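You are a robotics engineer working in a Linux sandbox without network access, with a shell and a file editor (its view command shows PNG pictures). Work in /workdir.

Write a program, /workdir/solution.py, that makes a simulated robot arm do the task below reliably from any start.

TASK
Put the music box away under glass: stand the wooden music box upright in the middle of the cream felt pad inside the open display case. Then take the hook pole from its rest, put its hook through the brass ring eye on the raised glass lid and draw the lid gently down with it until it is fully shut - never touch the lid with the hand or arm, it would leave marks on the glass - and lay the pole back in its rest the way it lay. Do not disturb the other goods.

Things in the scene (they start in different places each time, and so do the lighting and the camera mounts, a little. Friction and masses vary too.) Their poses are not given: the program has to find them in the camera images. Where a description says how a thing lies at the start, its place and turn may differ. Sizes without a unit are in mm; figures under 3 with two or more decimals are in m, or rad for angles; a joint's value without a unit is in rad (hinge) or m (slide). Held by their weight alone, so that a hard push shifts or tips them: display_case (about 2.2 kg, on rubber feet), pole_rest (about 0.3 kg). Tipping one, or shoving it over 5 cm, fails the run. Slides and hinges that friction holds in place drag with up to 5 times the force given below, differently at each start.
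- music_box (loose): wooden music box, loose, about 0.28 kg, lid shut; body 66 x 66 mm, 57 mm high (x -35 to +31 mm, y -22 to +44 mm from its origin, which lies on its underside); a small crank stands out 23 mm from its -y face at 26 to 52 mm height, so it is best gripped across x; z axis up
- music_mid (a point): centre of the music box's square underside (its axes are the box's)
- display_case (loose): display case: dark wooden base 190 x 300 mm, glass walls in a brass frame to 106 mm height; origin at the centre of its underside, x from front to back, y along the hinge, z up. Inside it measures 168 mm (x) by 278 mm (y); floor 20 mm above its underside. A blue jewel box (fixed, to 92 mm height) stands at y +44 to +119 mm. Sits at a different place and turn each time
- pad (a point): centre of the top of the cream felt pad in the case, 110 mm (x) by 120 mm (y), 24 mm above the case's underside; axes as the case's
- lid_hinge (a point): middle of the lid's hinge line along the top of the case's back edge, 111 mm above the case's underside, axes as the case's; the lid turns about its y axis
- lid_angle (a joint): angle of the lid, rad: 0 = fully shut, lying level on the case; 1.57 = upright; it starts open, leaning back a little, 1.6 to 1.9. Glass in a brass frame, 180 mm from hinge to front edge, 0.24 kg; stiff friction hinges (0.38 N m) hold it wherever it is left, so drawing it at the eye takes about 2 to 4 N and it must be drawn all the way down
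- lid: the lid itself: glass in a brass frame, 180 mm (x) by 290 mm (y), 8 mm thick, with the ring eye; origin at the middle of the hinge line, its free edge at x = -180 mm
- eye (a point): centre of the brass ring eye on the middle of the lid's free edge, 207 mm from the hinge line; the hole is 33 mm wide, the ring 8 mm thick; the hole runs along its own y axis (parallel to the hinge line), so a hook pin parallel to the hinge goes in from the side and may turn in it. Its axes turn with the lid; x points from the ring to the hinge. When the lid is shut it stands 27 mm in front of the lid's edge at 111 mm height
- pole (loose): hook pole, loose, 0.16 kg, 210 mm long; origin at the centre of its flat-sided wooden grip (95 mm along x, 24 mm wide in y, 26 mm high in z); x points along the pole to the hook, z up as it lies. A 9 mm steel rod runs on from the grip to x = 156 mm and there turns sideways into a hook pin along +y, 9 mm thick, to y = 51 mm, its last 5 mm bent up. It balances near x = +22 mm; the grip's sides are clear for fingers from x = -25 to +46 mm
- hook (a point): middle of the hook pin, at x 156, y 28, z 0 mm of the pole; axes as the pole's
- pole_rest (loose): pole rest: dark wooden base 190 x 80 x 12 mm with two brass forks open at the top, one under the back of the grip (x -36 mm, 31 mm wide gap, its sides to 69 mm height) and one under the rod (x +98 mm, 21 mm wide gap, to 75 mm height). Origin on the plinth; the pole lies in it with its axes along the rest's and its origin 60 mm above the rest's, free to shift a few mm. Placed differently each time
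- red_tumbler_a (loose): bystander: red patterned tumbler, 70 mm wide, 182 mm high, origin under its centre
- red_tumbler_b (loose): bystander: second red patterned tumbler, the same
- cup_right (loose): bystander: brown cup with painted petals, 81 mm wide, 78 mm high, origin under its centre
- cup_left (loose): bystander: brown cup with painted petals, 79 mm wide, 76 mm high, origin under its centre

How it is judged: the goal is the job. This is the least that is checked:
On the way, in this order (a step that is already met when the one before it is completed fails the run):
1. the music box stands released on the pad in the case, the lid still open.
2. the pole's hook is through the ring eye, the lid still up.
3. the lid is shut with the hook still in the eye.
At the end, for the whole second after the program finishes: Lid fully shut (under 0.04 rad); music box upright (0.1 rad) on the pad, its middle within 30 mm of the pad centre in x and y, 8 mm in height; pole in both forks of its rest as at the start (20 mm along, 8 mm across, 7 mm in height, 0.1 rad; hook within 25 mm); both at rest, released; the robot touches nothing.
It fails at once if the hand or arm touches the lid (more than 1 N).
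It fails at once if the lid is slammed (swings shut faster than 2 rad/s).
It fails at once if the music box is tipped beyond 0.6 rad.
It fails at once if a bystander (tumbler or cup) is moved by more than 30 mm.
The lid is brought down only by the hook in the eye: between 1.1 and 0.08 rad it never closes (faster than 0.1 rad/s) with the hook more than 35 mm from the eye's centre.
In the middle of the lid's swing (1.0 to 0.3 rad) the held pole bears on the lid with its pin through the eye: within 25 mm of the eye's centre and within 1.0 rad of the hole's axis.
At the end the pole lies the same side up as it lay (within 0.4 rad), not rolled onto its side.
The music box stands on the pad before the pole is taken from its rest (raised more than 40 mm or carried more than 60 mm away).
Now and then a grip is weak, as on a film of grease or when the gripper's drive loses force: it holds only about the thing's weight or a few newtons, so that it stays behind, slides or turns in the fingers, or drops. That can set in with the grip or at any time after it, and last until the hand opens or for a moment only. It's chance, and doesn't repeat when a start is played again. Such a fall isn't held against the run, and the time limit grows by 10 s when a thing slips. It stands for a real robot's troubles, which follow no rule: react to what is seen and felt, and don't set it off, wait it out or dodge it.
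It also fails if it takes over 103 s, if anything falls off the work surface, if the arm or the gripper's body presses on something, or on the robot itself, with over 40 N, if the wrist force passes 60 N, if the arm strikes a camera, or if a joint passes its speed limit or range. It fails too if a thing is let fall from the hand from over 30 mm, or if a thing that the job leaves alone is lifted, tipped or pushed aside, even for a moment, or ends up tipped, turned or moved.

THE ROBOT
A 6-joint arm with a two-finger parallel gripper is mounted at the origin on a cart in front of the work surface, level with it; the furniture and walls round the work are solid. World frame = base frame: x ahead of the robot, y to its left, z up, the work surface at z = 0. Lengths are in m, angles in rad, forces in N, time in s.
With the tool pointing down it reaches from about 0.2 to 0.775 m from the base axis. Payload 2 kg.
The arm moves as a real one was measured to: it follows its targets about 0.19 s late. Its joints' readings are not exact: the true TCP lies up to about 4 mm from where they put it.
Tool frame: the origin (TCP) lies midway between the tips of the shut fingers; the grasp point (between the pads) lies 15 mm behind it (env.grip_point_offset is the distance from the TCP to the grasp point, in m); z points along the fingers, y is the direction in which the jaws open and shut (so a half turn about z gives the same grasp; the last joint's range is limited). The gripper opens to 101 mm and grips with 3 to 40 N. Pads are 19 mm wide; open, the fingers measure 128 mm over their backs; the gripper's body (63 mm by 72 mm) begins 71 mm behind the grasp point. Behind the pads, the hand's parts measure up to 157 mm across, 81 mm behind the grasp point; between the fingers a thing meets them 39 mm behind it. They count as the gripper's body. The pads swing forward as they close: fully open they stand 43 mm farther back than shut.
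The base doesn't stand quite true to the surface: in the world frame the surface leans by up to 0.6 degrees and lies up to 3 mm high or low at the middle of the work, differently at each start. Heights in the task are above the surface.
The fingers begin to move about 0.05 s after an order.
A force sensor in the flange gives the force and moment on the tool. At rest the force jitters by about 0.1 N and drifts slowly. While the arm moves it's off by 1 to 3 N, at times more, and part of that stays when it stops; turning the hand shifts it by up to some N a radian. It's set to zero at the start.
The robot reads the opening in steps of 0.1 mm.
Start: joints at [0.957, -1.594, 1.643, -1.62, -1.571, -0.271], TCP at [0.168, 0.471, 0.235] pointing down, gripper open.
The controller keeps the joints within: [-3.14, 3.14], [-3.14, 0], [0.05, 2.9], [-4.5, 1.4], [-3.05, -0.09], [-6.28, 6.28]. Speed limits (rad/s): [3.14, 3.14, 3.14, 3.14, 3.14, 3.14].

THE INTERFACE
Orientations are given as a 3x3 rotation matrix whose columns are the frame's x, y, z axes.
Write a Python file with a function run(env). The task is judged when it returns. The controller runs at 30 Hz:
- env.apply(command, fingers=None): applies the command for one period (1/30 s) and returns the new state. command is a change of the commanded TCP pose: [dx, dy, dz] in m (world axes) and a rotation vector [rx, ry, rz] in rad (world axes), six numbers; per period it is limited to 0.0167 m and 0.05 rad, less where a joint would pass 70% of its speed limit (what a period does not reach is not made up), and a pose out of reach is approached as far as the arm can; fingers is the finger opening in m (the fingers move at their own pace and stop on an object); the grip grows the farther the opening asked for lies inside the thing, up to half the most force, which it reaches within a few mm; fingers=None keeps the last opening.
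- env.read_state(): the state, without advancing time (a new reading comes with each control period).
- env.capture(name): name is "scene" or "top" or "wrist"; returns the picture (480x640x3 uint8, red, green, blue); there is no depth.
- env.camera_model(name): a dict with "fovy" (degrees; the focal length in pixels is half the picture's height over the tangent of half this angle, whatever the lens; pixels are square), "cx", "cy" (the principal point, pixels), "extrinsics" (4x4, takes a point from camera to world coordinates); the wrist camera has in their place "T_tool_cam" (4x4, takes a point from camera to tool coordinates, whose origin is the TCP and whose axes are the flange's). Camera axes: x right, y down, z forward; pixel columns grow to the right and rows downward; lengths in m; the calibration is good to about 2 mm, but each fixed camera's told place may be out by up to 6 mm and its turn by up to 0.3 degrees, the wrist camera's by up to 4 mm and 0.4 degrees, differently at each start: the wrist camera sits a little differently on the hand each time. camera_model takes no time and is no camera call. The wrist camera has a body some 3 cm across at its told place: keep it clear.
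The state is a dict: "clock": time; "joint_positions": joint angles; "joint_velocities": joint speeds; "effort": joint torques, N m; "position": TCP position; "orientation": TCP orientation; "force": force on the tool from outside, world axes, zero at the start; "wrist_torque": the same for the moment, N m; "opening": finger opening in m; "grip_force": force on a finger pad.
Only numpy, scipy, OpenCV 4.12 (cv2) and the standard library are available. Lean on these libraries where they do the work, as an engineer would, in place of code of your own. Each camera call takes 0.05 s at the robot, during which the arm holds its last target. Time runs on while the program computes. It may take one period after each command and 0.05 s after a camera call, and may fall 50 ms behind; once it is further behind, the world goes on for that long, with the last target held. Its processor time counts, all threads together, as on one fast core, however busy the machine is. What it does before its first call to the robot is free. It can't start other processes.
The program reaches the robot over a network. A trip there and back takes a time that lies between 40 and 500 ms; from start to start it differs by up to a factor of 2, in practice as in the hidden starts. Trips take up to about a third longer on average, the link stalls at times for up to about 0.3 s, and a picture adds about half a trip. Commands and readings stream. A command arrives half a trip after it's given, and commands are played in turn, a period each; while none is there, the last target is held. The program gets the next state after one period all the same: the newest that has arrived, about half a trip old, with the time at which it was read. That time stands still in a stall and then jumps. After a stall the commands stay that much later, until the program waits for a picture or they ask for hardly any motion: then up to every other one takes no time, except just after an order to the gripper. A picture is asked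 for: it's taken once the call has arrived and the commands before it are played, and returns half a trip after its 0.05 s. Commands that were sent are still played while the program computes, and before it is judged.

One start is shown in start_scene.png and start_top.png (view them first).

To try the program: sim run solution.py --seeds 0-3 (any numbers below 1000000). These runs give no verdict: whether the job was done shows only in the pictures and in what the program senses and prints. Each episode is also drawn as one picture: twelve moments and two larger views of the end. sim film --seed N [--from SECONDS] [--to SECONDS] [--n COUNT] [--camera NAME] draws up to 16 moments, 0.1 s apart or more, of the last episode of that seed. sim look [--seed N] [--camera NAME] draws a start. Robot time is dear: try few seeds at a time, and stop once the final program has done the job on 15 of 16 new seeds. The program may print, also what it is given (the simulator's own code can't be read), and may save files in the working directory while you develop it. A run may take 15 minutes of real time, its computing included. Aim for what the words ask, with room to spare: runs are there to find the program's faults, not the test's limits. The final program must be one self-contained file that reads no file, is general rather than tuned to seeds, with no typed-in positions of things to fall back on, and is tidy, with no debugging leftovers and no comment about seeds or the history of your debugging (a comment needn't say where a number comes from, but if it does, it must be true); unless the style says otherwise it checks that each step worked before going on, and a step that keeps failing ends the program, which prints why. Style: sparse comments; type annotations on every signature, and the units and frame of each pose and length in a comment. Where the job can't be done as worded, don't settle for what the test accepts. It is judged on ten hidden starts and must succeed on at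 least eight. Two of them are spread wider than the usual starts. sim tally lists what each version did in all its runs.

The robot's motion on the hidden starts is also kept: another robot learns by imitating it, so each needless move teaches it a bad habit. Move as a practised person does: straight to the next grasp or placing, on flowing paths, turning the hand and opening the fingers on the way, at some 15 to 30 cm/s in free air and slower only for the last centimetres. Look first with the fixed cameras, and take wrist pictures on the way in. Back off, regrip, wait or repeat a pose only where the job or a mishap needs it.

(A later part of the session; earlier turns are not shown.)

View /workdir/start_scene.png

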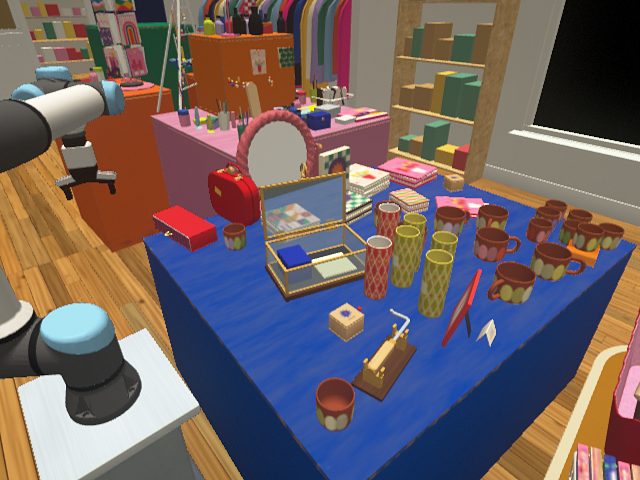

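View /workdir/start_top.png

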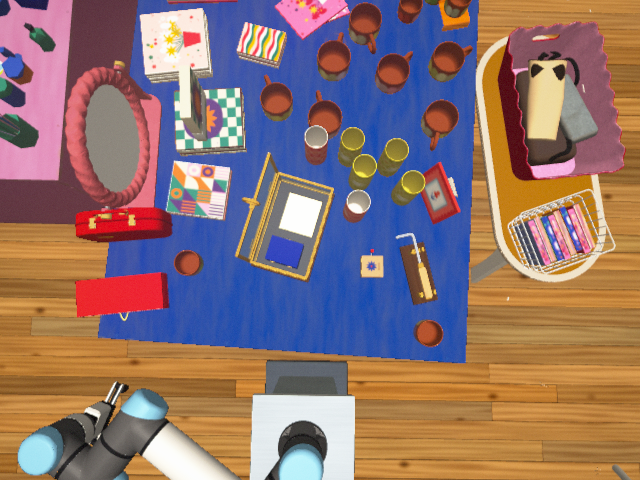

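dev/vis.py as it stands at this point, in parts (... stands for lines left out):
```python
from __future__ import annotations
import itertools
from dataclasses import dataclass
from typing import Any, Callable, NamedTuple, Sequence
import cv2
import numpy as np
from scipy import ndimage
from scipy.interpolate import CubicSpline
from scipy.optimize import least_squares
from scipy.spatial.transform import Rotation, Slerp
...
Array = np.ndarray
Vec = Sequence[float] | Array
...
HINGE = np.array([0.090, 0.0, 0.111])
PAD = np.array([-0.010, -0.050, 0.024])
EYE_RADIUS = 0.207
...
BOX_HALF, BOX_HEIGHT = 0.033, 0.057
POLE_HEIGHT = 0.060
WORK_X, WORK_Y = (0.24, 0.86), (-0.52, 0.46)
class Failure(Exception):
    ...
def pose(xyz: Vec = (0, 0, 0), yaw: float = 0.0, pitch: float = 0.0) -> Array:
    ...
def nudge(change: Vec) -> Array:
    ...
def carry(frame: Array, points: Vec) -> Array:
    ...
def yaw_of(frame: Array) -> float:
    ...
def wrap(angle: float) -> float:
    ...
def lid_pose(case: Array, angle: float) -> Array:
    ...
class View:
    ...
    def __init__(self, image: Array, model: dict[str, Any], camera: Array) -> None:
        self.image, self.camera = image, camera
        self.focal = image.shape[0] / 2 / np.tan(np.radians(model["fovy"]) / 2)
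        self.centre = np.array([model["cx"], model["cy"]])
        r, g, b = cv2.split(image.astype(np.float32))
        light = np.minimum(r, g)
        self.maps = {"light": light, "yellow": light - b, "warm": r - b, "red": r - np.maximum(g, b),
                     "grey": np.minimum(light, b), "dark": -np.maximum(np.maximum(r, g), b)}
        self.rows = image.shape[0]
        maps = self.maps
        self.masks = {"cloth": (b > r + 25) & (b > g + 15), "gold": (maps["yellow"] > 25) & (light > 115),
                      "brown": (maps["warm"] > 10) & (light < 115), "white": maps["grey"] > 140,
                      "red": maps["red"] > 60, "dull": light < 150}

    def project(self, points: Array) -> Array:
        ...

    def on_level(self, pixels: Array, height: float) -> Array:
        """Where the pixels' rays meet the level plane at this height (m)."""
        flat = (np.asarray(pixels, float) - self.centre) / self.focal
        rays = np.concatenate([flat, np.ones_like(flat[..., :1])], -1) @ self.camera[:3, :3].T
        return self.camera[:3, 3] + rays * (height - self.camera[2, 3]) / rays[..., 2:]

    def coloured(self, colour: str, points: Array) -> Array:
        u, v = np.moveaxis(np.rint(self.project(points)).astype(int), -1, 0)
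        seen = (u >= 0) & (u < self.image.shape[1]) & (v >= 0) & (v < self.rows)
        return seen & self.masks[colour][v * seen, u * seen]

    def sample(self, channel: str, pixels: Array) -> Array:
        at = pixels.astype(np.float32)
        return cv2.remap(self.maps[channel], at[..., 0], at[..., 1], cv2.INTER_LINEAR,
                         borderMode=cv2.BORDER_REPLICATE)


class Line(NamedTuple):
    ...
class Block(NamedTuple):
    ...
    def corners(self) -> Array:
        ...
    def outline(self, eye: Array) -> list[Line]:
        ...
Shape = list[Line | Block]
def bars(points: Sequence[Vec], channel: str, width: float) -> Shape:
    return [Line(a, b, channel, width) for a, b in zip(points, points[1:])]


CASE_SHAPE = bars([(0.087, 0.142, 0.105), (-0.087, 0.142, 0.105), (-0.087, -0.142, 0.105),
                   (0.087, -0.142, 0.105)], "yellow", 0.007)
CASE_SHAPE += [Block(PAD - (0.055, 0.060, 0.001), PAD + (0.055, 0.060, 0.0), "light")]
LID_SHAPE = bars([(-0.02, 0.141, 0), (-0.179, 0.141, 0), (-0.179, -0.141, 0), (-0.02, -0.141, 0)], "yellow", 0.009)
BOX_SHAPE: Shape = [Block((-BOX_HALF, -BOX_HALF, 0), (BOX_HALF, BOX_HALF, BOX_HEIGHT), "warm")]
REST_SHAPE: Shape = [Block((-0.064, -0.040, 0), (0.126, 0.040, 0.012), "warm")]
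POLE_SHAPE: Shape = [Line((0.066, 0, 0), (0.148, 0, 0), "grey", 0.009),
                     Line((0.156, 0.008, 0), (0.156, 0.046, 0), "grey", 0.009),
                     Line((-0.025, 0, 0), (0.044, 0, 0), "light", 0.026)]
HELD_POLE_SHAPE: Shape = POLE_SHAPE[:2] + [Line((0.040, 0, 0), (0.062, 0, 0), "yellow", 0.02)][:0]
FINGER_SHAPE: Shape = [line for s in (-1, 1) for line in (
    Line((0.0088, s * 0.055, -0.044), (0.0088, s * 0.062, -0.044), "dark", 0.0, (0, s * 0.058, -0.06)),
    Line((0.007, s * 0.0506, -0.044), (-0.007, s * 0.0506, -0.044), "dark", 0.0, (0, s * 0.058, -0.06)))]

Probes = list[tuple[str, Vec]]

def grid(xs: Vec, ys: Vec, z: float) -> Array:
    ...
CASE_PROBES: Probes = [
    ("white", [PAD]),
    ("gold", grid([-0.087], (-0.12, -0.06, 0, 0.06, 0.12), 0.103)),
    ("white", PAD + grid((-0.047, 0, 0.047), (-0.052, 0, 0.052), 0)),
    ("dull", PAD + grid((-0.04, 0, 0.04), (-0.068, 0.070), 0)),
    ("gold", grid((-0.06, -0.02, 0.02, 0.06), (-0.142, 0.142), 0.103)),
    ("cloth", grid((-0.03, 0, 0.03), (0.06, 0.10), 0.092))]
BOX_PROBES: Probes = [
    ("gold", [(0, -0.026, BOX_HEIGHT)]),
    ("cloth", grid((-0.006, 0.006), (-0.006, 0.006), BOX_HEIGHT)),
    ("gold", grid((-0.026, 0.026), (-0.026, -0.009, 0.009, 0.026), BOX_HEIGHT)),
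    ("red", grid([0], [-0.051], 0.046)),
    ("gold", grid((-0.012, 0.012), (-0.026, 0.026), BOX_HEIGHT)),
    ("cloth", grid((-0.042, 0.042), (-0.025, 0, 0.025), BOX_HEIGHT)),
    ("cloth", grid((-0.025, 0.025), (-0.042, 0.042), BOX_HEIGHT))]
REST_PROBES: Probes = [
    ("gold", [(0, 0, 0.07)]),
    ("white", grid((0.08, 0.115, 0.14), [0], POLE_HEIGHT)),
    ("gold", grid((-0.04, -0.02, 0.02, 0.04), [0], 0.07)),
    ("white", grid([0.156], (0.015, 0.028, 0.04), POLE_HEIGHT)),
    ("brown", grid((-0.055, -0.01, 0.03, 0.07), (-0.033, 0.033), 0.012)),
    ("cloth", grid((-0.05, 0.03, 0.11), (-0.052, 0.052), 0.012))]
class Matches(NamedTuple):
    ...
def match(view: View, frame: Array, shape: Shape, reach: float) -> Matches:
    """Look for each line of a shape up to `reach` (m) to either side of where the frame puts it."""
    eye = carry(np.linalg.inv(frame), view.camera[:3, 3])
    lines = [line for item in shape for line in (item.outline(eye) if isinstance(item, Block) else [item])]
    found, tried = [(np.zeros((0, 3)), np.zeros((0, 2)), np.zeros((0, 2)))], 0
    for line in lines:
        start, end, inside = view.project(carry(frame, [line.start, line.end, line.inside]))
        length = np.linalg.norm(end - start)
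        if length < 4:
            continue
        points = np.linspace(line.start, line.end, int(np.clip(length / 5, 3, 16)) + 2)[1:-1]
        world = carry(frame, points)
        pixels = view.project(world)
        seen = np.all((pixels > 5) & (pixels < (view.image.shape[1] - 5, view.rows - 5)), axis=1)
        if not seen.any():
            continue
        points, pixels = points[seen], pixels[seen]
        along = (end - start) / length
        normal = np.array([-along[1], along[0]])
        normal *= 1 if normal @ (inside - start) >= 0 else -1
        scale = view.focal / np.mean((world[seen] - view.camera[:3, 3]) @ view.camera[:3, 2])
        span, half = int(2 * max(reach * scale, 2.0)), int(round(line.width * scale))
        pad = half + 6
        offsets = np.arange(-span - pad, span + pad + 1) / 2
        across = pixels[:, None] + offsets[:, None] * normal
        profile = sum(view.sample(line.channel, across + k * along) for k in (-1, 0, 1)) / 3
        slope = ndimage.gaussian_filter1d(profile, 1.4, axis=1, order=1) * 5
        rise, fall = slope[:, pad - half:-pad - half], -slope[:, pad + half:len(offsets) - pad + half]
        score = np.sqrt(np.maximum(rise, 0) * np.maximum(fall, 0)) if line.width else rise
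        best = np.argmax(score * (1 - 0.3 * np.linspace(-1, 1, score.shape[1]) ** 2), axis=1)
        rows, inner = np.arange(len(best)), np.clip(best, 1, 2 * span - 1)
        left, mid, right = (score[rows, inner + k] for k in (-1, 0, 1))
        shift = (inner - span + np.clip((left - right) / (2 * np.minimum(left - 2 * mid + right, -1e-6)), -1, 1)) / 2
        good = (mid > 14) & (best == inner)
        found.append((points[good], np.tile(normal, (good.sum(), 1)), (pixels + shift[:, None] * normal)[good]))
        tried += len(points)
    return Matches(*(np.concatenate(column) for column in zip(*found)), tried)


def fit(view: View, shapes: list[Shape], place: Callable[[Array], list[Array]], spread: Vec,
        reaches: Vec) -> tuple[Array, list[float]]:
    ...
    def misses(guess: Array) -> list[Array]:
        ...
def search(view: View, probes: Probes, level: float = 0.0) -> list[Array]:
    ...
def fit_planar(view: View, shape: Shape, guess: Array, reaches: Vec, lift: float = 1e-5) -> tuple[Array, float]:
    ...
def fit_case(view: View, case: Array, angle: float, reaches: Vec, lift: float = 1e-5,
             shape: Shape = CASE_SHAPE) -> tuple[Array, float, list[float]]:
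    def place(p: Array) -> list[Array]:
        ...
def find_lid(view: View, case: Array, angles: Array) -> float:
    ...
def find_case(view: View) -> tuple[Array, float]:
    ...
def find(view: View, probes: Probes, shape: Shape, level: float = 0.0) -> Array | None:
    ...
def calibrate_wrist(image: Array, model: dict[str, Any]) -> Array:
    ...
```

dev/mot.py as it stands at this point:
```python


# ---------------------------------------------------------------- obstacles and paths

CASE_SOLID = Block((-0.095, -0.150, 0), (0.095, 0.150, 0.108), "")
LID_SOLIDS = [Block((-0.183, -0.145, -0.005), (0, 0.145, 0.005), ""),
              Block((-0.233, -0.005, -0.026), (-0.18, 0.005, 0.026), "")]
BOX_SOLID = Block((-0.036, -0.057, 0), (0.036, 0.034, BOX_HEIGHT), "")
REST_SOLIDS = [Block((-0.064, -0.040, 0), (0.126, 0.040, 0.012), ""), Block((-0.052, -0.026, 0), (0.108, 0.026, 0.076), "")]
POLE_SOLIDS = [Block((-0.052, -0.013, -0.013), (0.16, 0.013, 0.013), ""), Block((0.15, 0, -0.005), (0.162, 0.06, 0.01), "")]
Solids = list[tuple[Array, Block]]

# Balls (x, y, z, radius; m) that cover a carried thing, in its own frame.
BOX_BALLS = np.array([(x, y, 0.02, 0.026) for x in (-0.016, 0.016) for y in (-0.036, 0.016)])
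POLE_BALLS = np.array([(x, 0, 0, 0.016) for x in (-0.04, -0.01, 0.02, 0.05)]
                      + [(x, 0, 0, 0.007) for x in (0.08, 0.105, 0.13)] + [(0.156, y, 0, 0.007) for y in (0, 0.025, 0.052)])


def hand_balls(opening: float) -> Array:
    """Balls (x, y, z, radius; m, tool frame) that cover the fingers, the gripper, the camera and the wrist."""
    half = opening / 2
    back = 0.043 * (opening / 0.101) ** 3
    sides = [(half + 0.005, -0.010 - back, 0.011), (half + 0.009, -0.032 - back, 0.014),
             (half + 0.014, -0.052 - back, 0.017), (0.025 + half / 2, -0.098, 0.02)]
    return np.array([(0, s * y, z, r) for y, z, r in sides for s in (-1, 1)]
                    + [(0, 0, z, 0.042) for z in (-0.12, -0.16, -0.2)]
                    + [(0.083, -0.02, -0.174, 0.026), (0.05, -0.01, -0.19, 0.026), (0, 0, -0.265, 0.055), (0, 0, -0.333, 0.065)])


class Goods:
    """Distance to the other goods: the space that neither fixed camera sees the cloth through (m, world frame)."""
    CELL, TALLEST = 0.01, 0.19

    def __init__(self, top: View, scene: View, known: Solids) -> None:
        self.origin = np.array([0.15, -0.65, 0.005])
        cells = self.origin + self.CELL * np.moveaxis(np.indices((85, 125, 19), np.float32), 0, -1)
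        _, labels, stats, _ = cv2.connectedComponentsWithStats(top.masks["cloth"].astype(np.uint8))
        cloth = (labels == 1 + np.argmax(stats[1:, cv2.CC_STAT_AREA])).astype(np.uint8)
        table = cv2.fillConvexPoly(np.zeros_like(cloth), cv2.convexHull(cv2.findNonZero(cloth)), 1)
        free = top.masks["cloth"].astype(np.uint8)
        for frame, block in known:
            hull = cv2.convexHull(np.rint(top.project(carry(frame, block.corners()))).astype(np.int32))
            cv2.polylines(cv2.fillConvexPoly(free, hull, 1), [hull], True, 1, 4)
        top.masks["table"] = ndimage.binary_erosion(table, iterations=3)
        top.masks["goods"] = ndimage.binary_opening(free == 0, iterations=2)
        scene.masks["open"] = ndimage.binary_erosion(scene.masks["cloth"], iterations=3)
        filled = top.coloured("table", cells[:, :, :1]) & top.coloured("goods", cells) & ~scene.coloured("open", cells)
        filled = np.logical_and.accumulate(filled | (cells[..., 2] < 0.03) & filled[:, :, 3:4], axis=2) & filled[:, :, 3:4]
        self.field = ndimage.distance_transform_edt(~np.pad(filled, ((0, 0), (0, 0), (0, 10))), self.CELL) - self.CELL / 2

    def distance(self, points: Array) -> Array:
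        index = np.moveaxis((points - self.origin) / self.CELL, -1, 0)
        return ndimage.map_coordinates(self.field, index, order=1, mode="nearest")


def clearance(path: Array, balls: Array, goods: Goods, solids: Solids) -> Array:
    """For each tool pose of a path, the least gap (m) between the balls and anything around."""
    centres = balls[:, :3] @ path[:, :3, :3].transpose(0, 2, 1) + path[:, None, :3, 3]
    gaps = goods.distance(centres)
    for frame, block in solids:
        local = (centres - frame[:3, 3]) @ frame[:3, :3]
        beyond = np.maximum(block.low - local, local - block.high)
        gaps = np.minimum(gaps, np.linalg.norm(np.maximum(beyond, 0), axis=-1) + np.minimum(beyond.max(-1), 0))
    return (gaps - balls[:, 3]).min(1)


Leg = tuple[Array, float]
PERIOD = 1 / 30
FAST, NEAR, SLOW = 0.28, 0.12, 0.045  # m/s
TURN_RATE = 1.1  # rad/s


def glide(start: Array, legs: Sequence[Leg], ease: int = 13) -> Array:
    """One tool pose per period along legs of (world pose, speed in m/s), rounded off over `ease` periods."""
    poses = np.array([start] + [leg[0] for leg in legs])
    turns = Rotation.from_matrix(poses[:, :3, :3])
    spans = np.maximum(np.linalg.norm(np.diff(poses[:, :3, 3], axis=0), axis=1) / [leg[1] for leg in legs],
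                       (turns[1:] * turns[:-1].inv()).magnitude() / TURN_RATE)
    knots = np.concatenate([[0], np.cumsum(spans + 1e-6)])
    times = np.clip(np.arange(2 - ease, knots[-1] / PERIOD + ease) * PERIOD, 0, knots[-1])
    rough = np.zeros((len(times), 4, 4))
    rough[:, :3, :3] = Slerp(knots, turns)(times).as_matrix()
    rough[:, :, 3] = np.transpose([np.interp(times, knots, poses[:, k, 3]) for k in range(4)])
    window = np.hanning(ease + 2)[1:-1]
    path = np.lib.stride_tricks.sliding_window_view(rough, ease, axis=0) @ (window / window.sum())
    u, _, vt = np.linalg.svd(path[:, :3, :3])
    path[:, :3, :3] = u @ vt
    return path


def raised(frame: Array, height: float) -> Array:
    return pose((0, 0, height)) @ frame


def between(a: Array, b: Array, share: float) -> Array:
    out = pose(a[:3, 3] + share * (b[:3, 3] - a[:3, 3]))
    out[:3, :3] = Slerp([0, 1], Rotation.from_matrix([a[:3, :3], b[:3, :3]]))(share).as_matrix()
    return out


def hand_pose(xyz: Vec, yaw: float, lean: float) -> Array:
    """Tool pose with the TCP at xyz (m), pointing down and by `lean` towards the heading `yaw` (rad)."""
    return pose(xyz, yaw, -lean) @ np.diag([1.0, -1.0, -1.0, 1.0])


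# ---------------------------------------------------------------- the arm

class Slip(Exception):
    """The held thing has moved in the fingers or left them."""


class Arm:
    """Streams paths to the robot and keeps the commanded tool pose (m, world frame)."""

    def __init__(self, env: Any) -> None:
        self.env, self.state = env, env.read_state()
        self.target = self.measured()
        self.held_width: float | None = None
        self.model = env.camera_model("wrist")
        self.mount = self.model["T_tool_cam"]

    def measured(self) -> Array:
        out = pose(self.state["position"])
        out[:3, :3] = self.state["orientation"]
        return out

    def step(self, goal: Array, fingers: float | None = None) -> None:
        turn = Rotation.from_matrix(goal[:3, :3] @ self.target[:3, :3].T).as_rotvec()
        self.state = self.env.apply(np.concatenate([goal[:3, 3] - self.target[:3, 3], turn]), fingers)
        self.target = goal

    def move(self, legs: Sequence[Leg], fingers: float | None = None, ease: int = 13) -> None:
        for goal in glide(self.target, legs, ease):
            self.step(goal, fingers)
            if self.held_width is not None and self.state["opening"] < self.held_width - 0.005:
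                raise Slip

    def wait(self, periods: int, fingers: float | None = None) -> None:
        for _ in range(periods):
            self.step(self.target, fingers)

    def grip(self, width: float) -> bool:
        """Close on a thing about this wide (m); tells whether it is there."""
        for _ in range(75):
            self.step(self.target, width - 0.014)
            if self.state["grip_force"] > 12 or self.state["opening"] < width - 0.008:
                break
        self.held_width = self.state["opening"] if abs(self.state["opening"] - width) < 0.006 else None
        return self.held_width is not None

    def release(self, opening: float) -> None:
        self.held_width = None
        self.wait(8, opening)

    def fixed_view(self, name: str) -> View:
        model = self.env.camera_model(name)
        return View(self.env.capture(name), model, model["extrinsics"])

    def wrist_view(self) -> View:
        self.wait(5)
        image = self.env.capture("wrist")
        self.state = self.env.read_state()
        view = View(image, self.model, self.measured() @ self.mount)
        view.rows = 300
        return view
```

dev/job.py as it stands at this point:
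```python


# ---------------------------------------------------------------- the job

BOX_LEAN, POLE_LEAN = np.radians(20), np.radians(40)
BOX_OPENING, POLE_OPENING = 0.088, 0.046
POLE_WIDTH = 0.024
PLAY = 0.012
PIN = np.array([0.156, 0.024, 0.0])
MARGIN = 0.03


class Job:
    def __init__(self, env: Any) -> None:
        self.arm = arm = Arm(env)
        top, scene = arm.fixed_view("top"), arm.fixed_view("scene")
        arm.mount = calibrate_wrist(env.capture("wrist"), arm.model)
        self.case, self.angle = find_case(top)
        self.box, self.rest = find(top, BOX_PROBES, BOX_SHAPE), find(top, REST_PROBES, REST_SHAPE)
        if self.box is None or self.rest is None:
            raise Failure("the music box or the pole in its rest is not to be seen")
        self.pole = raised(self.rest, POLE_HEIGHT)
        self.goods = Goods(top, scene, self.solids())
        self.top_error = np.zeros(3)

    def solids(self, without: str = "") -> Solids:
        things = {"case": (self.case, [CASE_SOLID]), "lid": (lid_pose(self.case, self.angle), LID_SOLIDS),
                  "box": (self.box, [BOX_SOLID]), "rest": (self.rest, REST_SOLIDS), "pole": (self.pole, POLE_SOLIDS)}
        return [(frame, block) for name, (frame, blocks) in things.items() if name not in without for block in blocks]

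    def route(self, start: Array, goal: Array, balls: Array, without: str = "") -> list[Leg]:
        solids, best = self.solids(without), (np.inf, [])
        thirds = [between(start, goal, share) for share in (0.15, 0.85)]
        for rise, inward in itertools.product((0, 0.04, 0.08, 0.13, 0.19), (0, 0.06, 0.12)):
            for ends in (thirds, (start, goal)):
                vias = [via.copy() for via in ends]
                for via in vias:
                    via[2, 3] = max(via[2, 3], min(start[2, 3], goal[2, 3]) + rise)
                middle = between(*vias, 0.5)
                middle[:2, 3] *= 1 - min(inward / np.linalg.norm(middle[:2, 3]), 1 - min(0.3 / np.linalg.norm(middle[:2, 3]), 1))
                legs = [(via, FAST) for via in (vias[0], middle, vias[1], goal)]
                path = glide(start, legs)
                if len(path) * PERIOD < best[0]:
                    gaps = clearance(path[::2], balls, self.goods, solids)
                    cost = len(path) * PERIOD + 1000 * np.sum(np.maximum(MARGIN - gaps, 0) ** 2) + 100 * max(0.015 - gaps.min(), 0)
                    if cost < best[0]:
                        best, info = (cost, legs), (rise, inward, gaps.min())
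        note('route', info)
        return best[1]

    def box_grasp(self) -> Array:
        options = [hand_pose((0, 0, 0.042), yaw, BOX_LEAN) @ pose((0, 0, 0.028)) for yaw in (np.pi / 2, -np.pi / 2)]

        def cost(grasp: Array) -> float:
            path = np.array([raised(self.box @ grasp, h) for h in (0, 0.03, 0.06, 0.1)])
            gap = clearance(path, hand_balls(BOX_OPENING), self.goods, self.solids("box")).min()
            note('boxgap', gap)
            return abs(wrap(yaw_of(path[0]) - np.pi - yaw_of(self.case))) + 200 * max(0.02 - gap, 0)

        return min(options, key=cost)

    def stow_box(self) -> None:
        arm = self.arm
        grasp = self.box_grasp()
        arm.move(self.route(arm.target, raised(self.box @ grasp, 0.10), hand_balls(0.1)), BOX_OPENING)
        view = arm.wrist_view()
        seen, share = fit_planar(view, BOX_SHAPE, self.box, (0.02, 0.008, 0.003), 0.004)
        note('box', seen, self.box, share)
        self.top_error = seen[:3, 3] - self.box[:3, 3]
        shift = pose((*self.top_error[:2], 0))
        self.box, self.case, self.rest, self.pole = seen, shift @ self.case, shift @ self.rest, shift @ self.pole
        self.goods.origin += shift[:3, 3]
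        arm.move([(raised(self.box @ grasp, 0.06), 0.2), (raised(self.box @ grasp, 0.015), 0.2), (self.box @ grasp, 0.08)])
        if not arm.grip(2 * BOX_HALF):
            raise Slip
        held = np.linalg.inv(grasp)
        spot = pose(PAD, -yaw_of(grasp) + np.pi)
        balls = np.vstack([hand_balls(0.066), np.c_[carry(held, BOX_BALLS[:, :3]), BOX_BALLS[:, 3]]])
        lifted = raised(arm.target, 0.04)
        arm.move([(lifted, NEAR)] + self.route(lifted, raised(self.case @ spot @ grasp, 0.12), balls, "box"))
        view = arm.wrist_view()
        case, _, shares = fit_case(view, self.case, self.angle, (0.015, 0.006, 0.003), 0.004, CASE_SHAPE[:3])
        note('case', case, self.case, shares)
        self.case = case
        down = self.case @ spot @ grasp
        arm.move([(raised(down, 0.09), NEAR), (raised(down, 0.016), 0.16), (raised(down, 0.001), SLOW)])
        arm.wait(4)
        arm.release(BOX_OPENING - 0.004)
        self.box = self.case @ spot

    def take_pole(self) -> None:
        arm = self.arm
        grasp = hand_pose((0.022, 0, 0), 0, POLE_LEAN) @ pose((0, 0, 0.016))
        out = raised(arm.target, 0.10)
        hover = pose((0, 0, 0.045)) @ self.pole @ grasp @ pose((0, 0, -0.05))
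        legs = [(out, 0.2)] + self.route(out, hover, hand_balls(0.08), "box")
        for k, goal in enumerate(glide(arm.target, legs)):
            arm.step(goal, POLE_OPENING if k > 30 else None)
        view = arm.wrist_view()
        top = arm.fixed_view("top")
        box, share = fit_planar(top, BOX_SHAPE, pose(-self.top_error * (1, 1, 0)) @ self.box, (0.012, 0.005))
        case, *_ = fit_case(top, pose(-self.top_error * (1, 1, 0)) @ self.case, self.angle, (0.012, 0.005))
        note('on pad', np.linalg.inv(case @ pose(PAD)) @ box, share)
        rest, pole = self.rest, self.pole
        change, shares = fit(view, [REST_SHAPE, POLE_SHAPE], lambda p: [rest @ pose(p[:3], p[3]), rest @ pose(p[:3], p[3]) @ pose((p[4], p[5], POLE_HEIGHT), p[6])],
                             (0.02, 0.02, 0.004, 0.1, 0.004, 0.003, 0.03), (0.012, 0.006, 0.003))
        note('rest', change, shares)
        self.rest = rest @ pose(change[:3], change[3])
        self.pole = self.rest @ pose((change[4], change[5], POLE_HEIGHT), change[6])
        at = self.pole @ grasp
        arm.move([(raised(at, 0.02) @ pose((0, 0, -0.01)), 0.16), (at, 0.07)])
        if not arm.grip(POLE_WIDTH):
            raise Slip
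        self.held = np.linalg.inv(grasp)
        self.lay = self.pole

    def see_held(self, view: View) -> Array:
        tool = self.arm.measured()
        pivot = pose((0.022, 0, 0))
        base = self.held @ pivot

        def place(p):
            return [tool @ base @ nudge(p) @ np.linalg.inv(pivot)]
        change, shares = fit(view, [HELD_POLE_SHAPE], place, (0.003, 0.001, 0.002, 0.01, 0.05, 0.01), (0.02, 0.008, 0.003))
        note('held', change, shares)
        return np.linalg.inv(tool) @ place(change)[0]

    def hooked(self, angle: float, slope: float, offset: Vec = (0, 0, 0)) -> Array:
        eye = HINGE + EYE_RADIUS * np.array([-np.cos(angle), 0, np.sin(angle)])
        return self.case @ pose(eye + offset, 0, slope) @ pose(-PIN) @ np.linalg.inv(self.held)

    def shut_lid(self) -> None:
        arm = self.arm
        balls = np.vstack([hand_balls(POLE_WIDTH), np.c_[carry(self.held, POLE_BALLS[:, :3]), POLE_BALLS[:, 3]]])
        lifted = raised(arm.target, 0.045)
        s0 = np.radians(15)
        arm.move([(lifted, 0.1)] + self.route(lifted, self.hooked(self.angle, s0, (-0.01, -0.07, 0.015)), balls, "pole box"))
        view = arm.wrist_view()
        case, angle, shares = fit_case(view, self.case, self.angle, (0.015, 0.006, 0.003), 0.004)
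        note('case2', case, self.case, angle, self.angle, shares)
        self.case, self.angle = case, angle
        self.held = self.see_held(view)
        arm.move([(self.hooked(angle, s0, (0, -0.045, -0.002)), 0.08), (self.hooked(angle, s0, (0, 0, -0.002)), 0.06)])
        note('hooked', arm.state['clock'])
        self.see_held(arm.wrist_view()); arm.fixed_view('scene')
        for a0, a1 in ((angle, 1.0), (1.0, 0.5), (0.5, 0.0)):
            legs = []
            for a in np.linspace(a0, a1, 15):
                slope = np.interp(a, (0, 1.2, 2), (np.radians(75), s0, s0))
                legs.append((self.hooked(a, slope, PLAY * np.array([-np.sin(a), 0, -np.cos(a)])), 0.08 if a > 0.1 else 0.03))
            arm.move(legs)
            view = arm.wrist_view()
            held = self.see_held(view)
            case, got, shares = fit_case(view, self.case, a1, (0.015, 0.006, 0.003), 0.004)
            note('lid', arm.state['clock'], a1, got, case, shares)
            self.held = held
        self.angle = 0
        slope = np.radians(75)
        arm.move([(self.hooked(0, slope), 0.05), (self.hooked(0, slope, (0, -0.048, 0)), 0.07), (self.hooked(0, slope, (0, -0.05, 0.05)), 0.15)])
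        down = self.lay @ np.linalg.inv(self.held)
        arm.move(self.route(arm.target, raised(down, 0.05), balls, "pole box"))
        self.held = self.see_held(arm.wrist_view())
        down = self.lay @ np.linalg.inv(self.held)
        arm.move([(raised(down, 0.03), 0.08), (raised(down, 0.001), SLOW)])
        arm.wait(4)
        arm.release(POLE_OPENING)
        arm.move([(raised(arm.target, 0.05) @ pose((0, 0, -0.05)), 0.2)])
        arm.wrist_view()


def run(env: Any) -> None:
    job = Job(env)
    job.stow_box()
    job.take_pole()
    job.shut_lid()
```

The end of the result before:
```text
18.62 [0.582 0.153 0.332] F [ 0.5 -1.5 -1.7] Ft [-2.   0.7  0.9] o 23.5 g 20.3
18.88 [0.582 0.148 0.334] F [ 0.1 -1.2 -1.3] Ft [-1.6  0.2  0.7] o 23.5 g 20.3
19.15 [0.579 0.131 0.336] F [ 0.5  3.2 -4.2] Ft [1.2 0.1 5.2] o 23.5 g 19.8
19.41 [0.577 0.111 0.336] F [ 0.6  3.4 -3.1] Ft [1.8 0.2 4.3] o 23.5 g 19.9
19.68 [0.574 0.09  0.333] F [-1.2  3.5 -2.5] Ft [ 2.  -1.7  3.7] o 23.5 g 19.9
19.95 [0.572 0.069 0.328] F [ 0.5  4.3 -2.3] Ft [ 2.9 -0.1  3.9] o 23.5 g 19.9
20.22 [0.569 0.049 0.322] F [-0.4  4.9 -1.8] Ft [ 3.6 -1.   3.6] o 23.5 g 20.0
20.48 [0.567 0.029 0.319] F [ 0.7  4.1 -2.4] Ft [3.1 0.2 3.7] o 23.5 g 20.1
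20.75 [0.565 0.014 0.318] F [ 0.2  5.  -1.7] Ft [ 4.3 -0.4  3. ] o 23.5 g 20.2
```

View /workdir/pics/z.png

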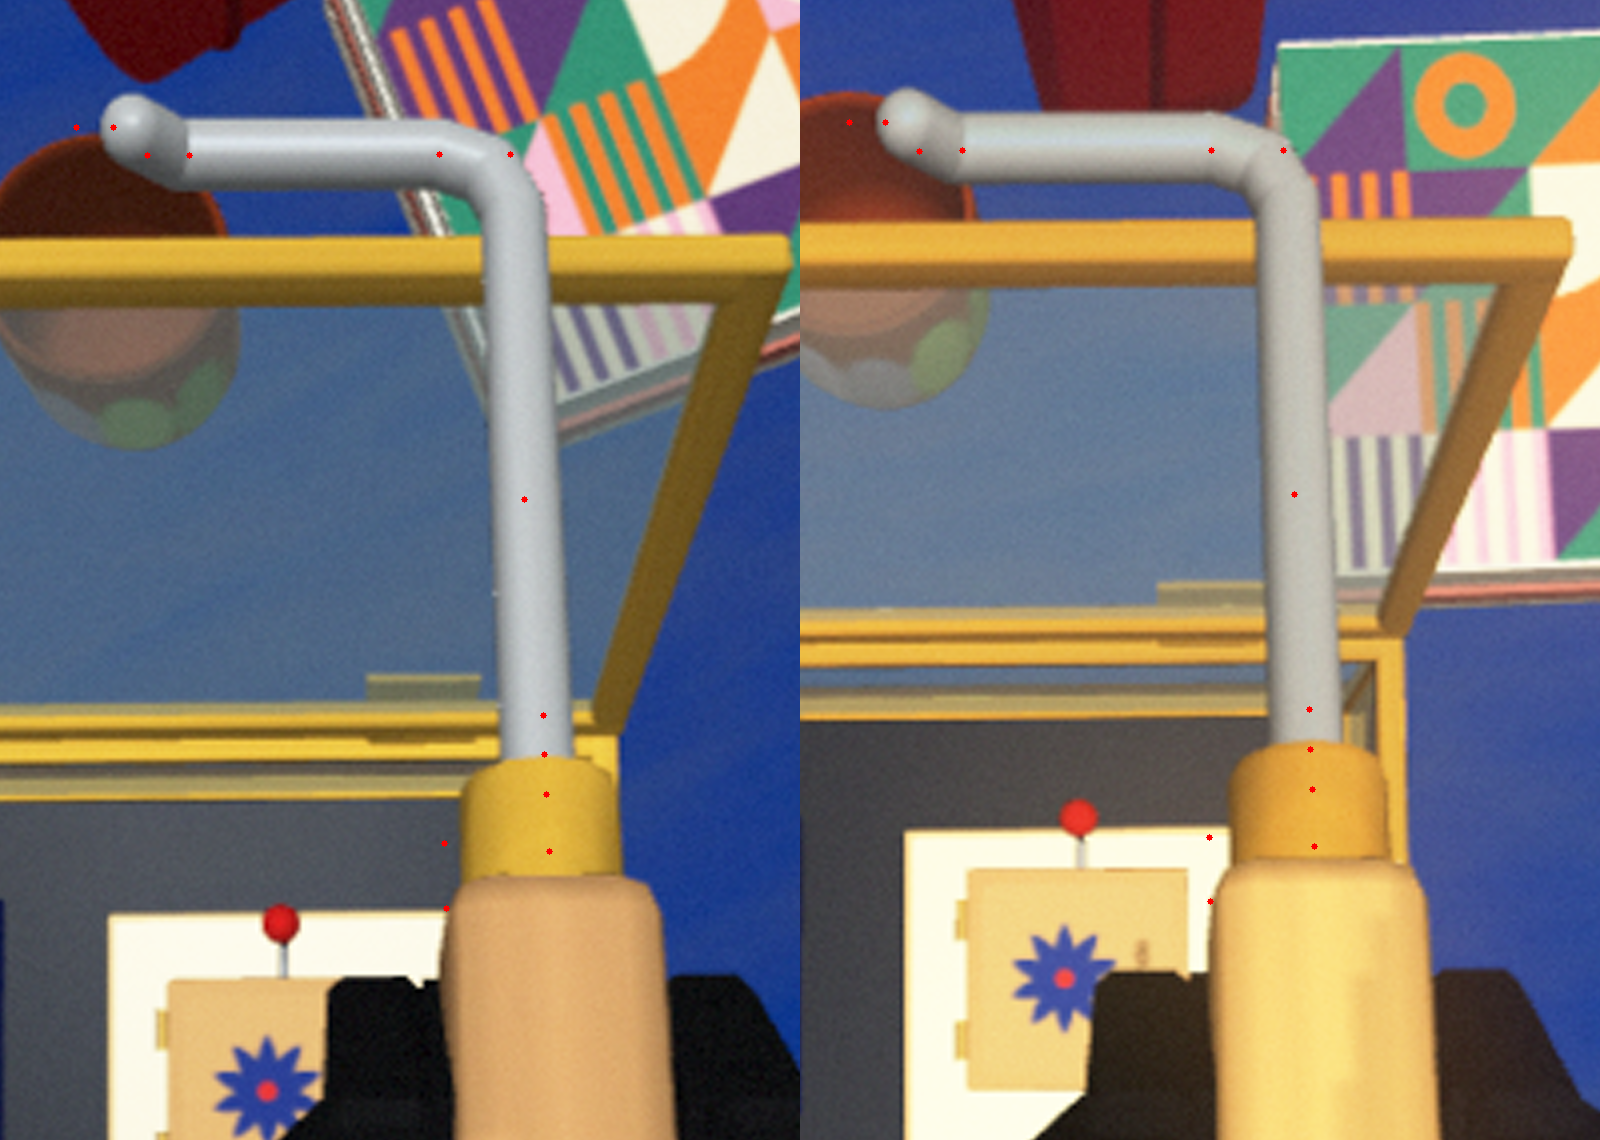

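```bash
cd /workdir; python3 - <<'E'
s=open('dev/vis.py').read()
s=s.replace('''POLE_SHAPE[:2] + [Line((0.040, 0, 0), (0.062, 0, 0), "yellow", 0.02)][:0]''','''POLE_SHAPE[:2] + [Line((0.060, -0.005, 0.009), (0.060, 0.005, 0.009), "yellow"),
                                           Line((0.153, 0.056, 0.005), (0.159, 0.056, 0.007), "grey", 0.0, (0.156, 0, 0))]''')
s=s.replace("        self.rows = image.shape[0]\n","        self.hidden = np.zeros(image.shape[:2], np.uint8)\n")
a=s.index("    def coloured");b=s.index("    def sample")
s=s[:a]+'''    def hide(self, frame: Array, balls: Array) -> None:
        """Disregard what lies behind these balls (x, y, z, radius; m, in the frame)."""
        centres = carry(frame, balls[:, :3])
        depths = (centres - self.camera[:3, 3]) @ self.camera[:3, 2]
        for pixel, radius, depth in zip(self.project(centres), balls[:, 3], depths):
            if depth > 2 * radius:
                cv2.circle(self.hidden, pixel.astype(int), int(self.focal * radius / depth), 1, -1)

    def pick(self, mask: Array, pixels: Array) -> Array:
        u, v = np.moveaxis(np.rint(pixels).astype(int), -1, 0)
        seen = (u >= 3) & (u < mask.shape[1] - 3) & (v >= 3) & (v < mask.shape[0] - 3)
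        return seen & mask[v * seen, u * seen]

    def coloured(self, colour: str, points: Array) -> Array:
        return self.pick(self.masks[colour], self.project(points))

'''+s[b:]
s=s.replace("seen = np.all((pixels > 5) & (pixels < (view.image.shape[1] - 5, view.rows - 5)), axis=1)","seen = view.pick(clear, pixels)")
s=s.replace("    for line in lines:\n        start, end, inside","    clear = view.hidden == 0\n    for line in lines:\n        start, end, inside")
open('dev/vis.py','w').write(s)
s=open('dev/mot.py').read()
s=s.replace("        view.rows = 300\n","        view.hide(self.measured(), hand_balls(self.state[\"opening\"]))\n        view.hidden[385:] = 1\n")
s=s.replace('''# ---------------------------------------------------------------- the arm
''','''def stretch(tool: Array) -> float:
    """Distance (m) that upper arm and forearm, 0.817 m together, must span for this world pose of the tool."""
    wrist = tool[:3, 3] - 0.333 * tool[:3, 2]
    heading = np.arctan2(wrist[1], wrist[0]) - np.arcsin(0.134 / np.hypot(*wrist[:2]))
    side = np.array([-np.sin(heading), np.cos(heading), 0])
    link = np.cross(tool[:3, 2], side)
    return float(np.linalg.norm(wrist - 0.1 * link / np.linalg.norm(link) - 0.134 * side - (0, 0, 0.163)))


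# ---------------------------------------------------------------- the arm
''')
open('dev/mot.py','w').write(s)
s=open('dev/job.py').read()
a=s.index("    def shut_lid");b=s.index("def run(")
s=s[:a]+'''    def loaded(self, angle: float, slope: float, bearing: float) -> Array:
        return self.hooked(angle, slope, PLAY * np.array([-np.cos(bearing), 0, np.sin(bearing)]))

    def pole_balls(self) -> Array:
        return np.vstack([hand_balls(POLE_WIDTH), np.c_[carry(self.held, POLE_BALLS[:, :3]), POLE_BALLS[:, 3]]])

    def pull_slope(self, angle: float, floor: float) -> float:
        best = np.interp(angle, (1.5, 1.95), (-0.42, -0.26))
        return max(best, np.arcsin((floor - HINGE[2] - EYE_RADIUS * np.sin(angle)) / 0.208))

    def plan_swing(self) -> tuple[float, float]:
        for turn in (0.85, 0.78, 0.7, 0.62, 0.54, 0.46):
            if stretch(self.hooked(turn, turn + 0.72)) < 0.795:
                break
        for floor in (0.15, 0.17, 0.19, 0.21, 0.225, 0.24):
            path = np.array([self.loaded(a, self.pull_slope(a, floor), 0) for a in np.linspace(self.angle, turn, 12)])
            gap = clearance(path, self.pole_balls(), self.goods, self.solids("lid pole box")).min()
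            if gap > 0.02:
                break
        note('swing', turn, floor, gap)
        return turn, floor

    def look_lid(self, angle):
        view = self.arm.wrist_view()
        self.held = self.see_held(view)
        view.hide(self.arm.measured() @ self.held, POLE_BALLS)
        case, got, shares = fit_case(view, self.case, angle, (0.015, 0.006, 0.003), 0.004, CASE_SHAPE[:3])
        note('lid', angle, got, case, self.case, shares, 'pin', carry(np.linalg.inv(lid_pose(case, got)) @ self.arm.measured() @ self.held, PIN) + (EYE_RADIUS, 0, 0))
        return case, got

    def shut_lid(self) -> None:
        arm = self.arm
        turn, floor = self.plan_swing()
        lifted = raised(arm.target, 0.045)
        s0 = self.pull_slope(self.angle, floor)
        arm.move([(lifted, 0.1)] + self.route(lifted, self.hooked(self.angle, s0, (-0.012, -0.065, 0.015)), self.pole_balls(), "pole box"))
        self.case, self.angle = self.look_lid(self.angle)
        angle = self.angle
        legs = [(self.hooked(angle, s0, (0, -0.048, -0.002)), 0.08), (self.hooked(angle, s0, (0, 0, -0.002)), 0.06)]
        for a in np.linspace(angle, turn, 15):
            slope = self.pull_slope(a, floor)
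            legs.append((self.loaded(a, slope, slope), 0.07))
        arm.move(legs)
        self.look_lid(turn)
        steep = turn + 0.72
        legs = [(self.loaded(turn - 0.015 * k, slope + k * (steep - slope), slope + k * (steep - np.pi - slope)), 0.2) for k in np.linspace(0, 1, 16)]
        for a in np.linspace(turn - 0.02, 0.04, 12):
            legs.append((self.loaded(a, steep, steep - np.pi), 0.07))
        legs.append((self.loaded(0, steep, steep - np.pi), 0.025))
        arm.move(legs)
        self.look_lid(0); arm.fixed_view('scene')
        for k in range(1, 4):
            arm.move([(self.loaded(-0.005 * k, steep, steep - np.pi), 0.02)], ease=5); arm.wait(8); note('press', arm.state['force'])
            if arm.state['force'][2] > 15: break
        self.angle = 0
        arm.move([(self.hooked(0, steep), 0.05), (self.hooked(0, steep, (0, -0.048, 0)), 0.07), (self.hooked(0, steep, (0, -0.05, 0.05)), 0.15)])
        down = self.lay @ np.linalg.inv(self.held)
        arm.move(self.route(arm.target, raised(down, 0.05), self.pole_balls(), "pole box"))
        self.held = self.see_held(arm.wrist_view())
        down = self.lay @ np.linalg.inv(self.held)
        arm.move([(raised(down, 0.03), 0.08), (raised(down, 0.001), SLOW)])
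        arm.wait(4)
        arm.release(POLE_OPENING)
        arm.move([(raised(arm.target, 0.05) @ pose((0, 0, -0.05)), 0.2)])
        arm.wrist_view(); arm.fixed_view('scene')


'''+s[b:]
s=s.replace('''        note('held', change, shares)
''','''        note('held', change, shares)
        if shares[0] < 0.35: raise Failure('lost')
''')
s=s.replace("(0.003, 0.001, 0.002, 0.01, 0.05, 0.01), (0.02, 0.008, 0.003)","(0.004, 0.0007, 0.002, 0.005, 0.05, 0.005), (0.015, 0.006, 0.003)")
open('dev/job.py','w').write(s)
E
cat dev/vis.py dev/mot.py dev/job.py dev/wrap.py > dev/try.py;sim run dev/try.py --seeds 0-3
```

```text
seed 0: ran (39.34 s, 0.45 s of it while the program computed)
  peaks (forces smoothed over 0.04 s; joint_speed as a share of its limit): {'wrist_N': 29.84, 'joint_speed': 0.39}
  printed:
    1.0 boxgap 0.1038
    1.0 boxgap 0.0995
    1.0 route [0.    0.    0.098]
    4.3 box [ 0.3763 -0.1805  0.0007  1.6927] [ 0.3771 -0.1795  0.      1.6725] 0.9062
    5.7 route [0.13 0.   0.03]
    8.4 case [0.4929 0.1443 0.0026 1.1262] [ 0.4963  0.1424 -0.      1.1008] [1. 1.]
    10.2 route [0.     0.     0.0458]
    13.4 on pad [0.0004 0.0016 0.     1.5688] 1.0
    13.4 rest [ 0.0004  0.0017 -0.0028  0.0123  0.0075 -0.001   0.0049] [0.7436 1.    ]
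    15.0 swing 0.85 0.15 0.1142
    15.0 route [0.08   0.06   0.0131]
    18.3 held [-0.0007 -0.0002  0.0005 -0.0014 -0.0039  0.0014] [0.9167]
    18.3 lid 1.839 1.828 [0.4931 0.1436 0.0004 1.125 ] [0.4929 0.1443 0.0026 1.1262] [0.9    0.7556] pin [-0.0134 -0.0647 -0.0149]
    23.2 held [ 0.0002 -0.0001 -0.0004  0.0001 -0.0023 -0.0003] [0.9167]
    23.2 lid 0.85 0.8426 [0.4923 0.1439 0.0009 1.1206] [0.4931 0.1436 0.0004 1.125 ] [1.     0.7447] pin [-0.003  -0.0012 -0.0096]
    28.7 held [-0.0007  0.0002  0.0021  0.      0.0076  0.0062] [0.8889]
    28.7 lid 0 -0.0477 [0.495  0.1339 0.0006 1.1216] [0.4931 0.1436 0.0004 1.125 ] [0.8889 0.8889] pin [ 0.0086  0.0064 -0.0015]
    29.5 press [-1.9488 -2.9319  7.2399]
    30.0 press [-1.4386 -2.87   14.724 ]
    30.4 press [-0.5088 -3.6253 20.9694]
    32.2 route [0.08   0.06   0.0167]
    34.8 held [ 0.      0.0004 -0.0007  0.0004 -0.0231  0.0015] [0.9722]
    /workdir/data/r_14604899.pkl
seed 1: ran (35.92 s, 0.4 s of it while the program computed)
  peaks (forces smoothed over 0.04 s; joint_speed as a share of its limit): {'wrist_N': 22.16, 'joint_speed': 0.36}
  printed:
    0.9 boxgap 0.0287
    0.9 boxgap 0.0874
    0.9 route [0.     0.     0.0666]
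    3.7 box [ 0.4845 -0.0239 -0.0021  3.1098] [ 0.4777 -0.0158  0.      3.0791] 0.9104
    5.1 route [0.13   0.     0.0239]
    7.3 case [ 0.5593  0.1643 -0.0016  1.4433] [ 0.5614  0.161  -0.      1.4265] [1.     0.7143]
    9.2 route [0.     0.     0.0455]
    11.9 on pad [0.0022 0.0004 0.     1.5748] 1.0
    11.9 rest [-0.0018 -0.0001 -0.0035  0.008   0.0004 -0.0005  0.0034] [0.7436 1.    ]
    13.5 swing 0.85 0.15 0.1142
    13.5 route [0.08   0.     0.0131]
    16.3 held [ 0.0004 -0.0007  0.0008 -0.001   0.0026  0.0026] [1.]
    16.3 lid 1.6832 1.69 [ 0.5596  0.1621 -0.0042  1.4439] [ 0.5593  0.1643 -0.0016  1.4433] [0.9    0.7234] pin [-0.0161 -0.0652 -0.0137]
    20.8 held [ 0.0001 -0.0002 -0.0003 -0.0005 -0.0046  0.0003] [0.9167]
    20.8 lid 0.85 0.8404 [ 0.5588  0.1627 -0.0031  1.4403] [ 0.5596  0.1621 -0.0042  1.4439] [1.     0.4681] pin [-0.0034 -0.0011 -0.0099]
    26.1 held [-0.0006  0.0005  0.0018 -0.0001  0.0047  0.0089] [0.9167]
    26.1 lid 0 -0.051 [ 0.5586  0.1534 -0.0039  1.455 ] [ 0.5596  0.1621 -0.0042  1.4439] [0.9412 0.9412] pin [0.0091 0.0023 0.    ]
    26.7 press [ 0.5712  7.115  23.3887]
    28.4 route [0.19   0.     0.0165]
    31.4 held [-0.0005  0.0002  0.0003 -0.0001 -0.0196  0.0016] [1.]
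    /workdir/data/r_14604012.pkl
seed 2: ran (37.25 s, 0.47 s of it while the program computed)
  peaks (forces smoothed over 0.04 s; joint_speed as a share of its limit): {'wrist_N': 20.81, 'joint_speed': 0.35}
  printed:
    0.9 boxgap 0.01
    0.9 boxgap 0.0309
    0.9 route [0.     0.     0.0581]
    3.9 box [ 0.4793 -0.0297 -0.0022  1.7659] [ 0.4825 -0.0274  0.      1.7528] 0.9104
    5.3 route [0.13   0.     0.0243]
    7.8 case [ 0.6239  0.1006 -0.0024  1.1529] [ 0.6252  0.1001 -0.      1.1308] [1.     0.7143]
    9.7 route [0.     0.     0.0401]
    12.6 on pad [-0.0003 -0.0019  0.      1.577 ] 1.0
    12.6 rest [-0.0001 -0.0003 -0.0063  0.0081  0.0053 -0.0004  0.004 ] [0.7436 1.    ]
    14.3 swing 0.7 0.15 0.0338
    14.3 route [0.04   0.12   0.0131]
    17.4 held [-0.0003 -0.0004 -0.0009  0.0006 -0.0125 -0.0047] [0.9444]
    17.4 lid 1.7668 1.7493 [ 0.6277  0.1038 -0.004   1.1597] [ 0.6239  0.1006 -0.0024  1.1529] [1.     0.9362] pin [-0.0128 -0.0645 -0.0177]
    22.6 held [ 0.0001  0.     -0.0003 -0.0004 -0.0041 -0.0009] [0.8333]
    22.6 lid 0.7 0.7158 [ 0.6238  0.1008 -0.0035  1.1558] [ 0.6277  0.1038 -0.004   1.1597] [0.9778 0.6   ] pin [-0.0014 -0.0028 -0.0107]
    27.3 held [-0.0005  0.0002  0.0007 -0.0005  0.0119  0.0153] [0.9167]
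    27.3 lid 0 -0.0568 [ 0.6258  0.093  -0.004   1.1512] [ 0.6277  0.1038 -0.004   1.1597] [0.7778 0.8889] pin [0.0106 0.0037 0.0006]
    28.0 press [-3.9118 -2.6213 13.9363]
    28.5 press [-3.5172 -3.309  19.6144]
    30.2 route [0.    0.06  0.018]
    32.7 held [-0.      0.0001 -0.0004 -0.0002 -0.0131 -0.0007] [0.9722]
    /workdir/data/r_14603003.pkl
seed 3: ran (17.68 s, 0.42 s of it while the program computed)
  peaks (forces smoothed over 0.04 s; joint_speed as a share of its limit): {'wrist_N': 26.58, 'joint_speed': 0.42}
  printed:
    1.0 boxgap 0.0364
    1.0 boxgap 0.0632
    1.0 route [0.     0.06   0.0324]
    4.6 box [ 0.5429 -0.1594 -0.0043  0.447 ] [ 0.5405 -0.165   0.      0.4266] 0.9062
    6.0 route [0.13  0.    0.023]
    8.7 case [ 0.4771  0.173  -0.0056  1.3137] [ 0.478   0.1686 -0.      1.307 ] [0.9286 0.75  ]
    10.6 route [0.     0.     0.0363]
    13.7 on pad [ 0.0059 -0.0021  0.     -1.5834] 1.0
    13.7 rest [-0.0007  0.0003 -0.007   0.009   0.0007 -0.0008  0.0057] [0.7436 1.    ]
    15.4 swing 0.85 0.15 0.0462
    15.4 route [0.08   0.     0.0131]
    Traceback (most recent call last):
      File "/workdir/dev/try.py", line 735, in run
        try: _run(e)
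             ~~~~^^^
      File "/workdir/dev/try.py", line 715, in run
        job.shut_lid()
        ~~~~~~~~~~~~^^
      File "/workdir/dev/try.py", line 679, in shut_lid
        arm.move([(lifted, 0.1)] + self.route(lifted, self.hooked(self.angle, s0, (-0.012, -0.065, 0.015)), self.pole_balls(), "pole box"))
        ~~~~~~~~^^^^^^^^^^^^^^^^^^^^^^^^^^^^^^^^^^^^^^^^^^^^^^^^^^^^^^^^^^^^^^^^^^^^^^^^^^^^^^^^^^^^^^^^^^^^^^^^^^^^^^^^^^^^^^^^^^^^^^^^^^^
      File "/workdir/dev/try.py", line 481, in move
        raise Slip
    program.Slip
    
    /workdir/data/r_14590076.pkl
seed 0 drawn, picture: /workdir/pics/film_23_0.png
seed 1 drawn, picture: /workdir/pics/film_23_1.png
seed 2 drawn, picture: /workdir/pics/film_23_2.png
seed 3 drawn, picture: /workdir/pics/film_23_3.png
4 run
```

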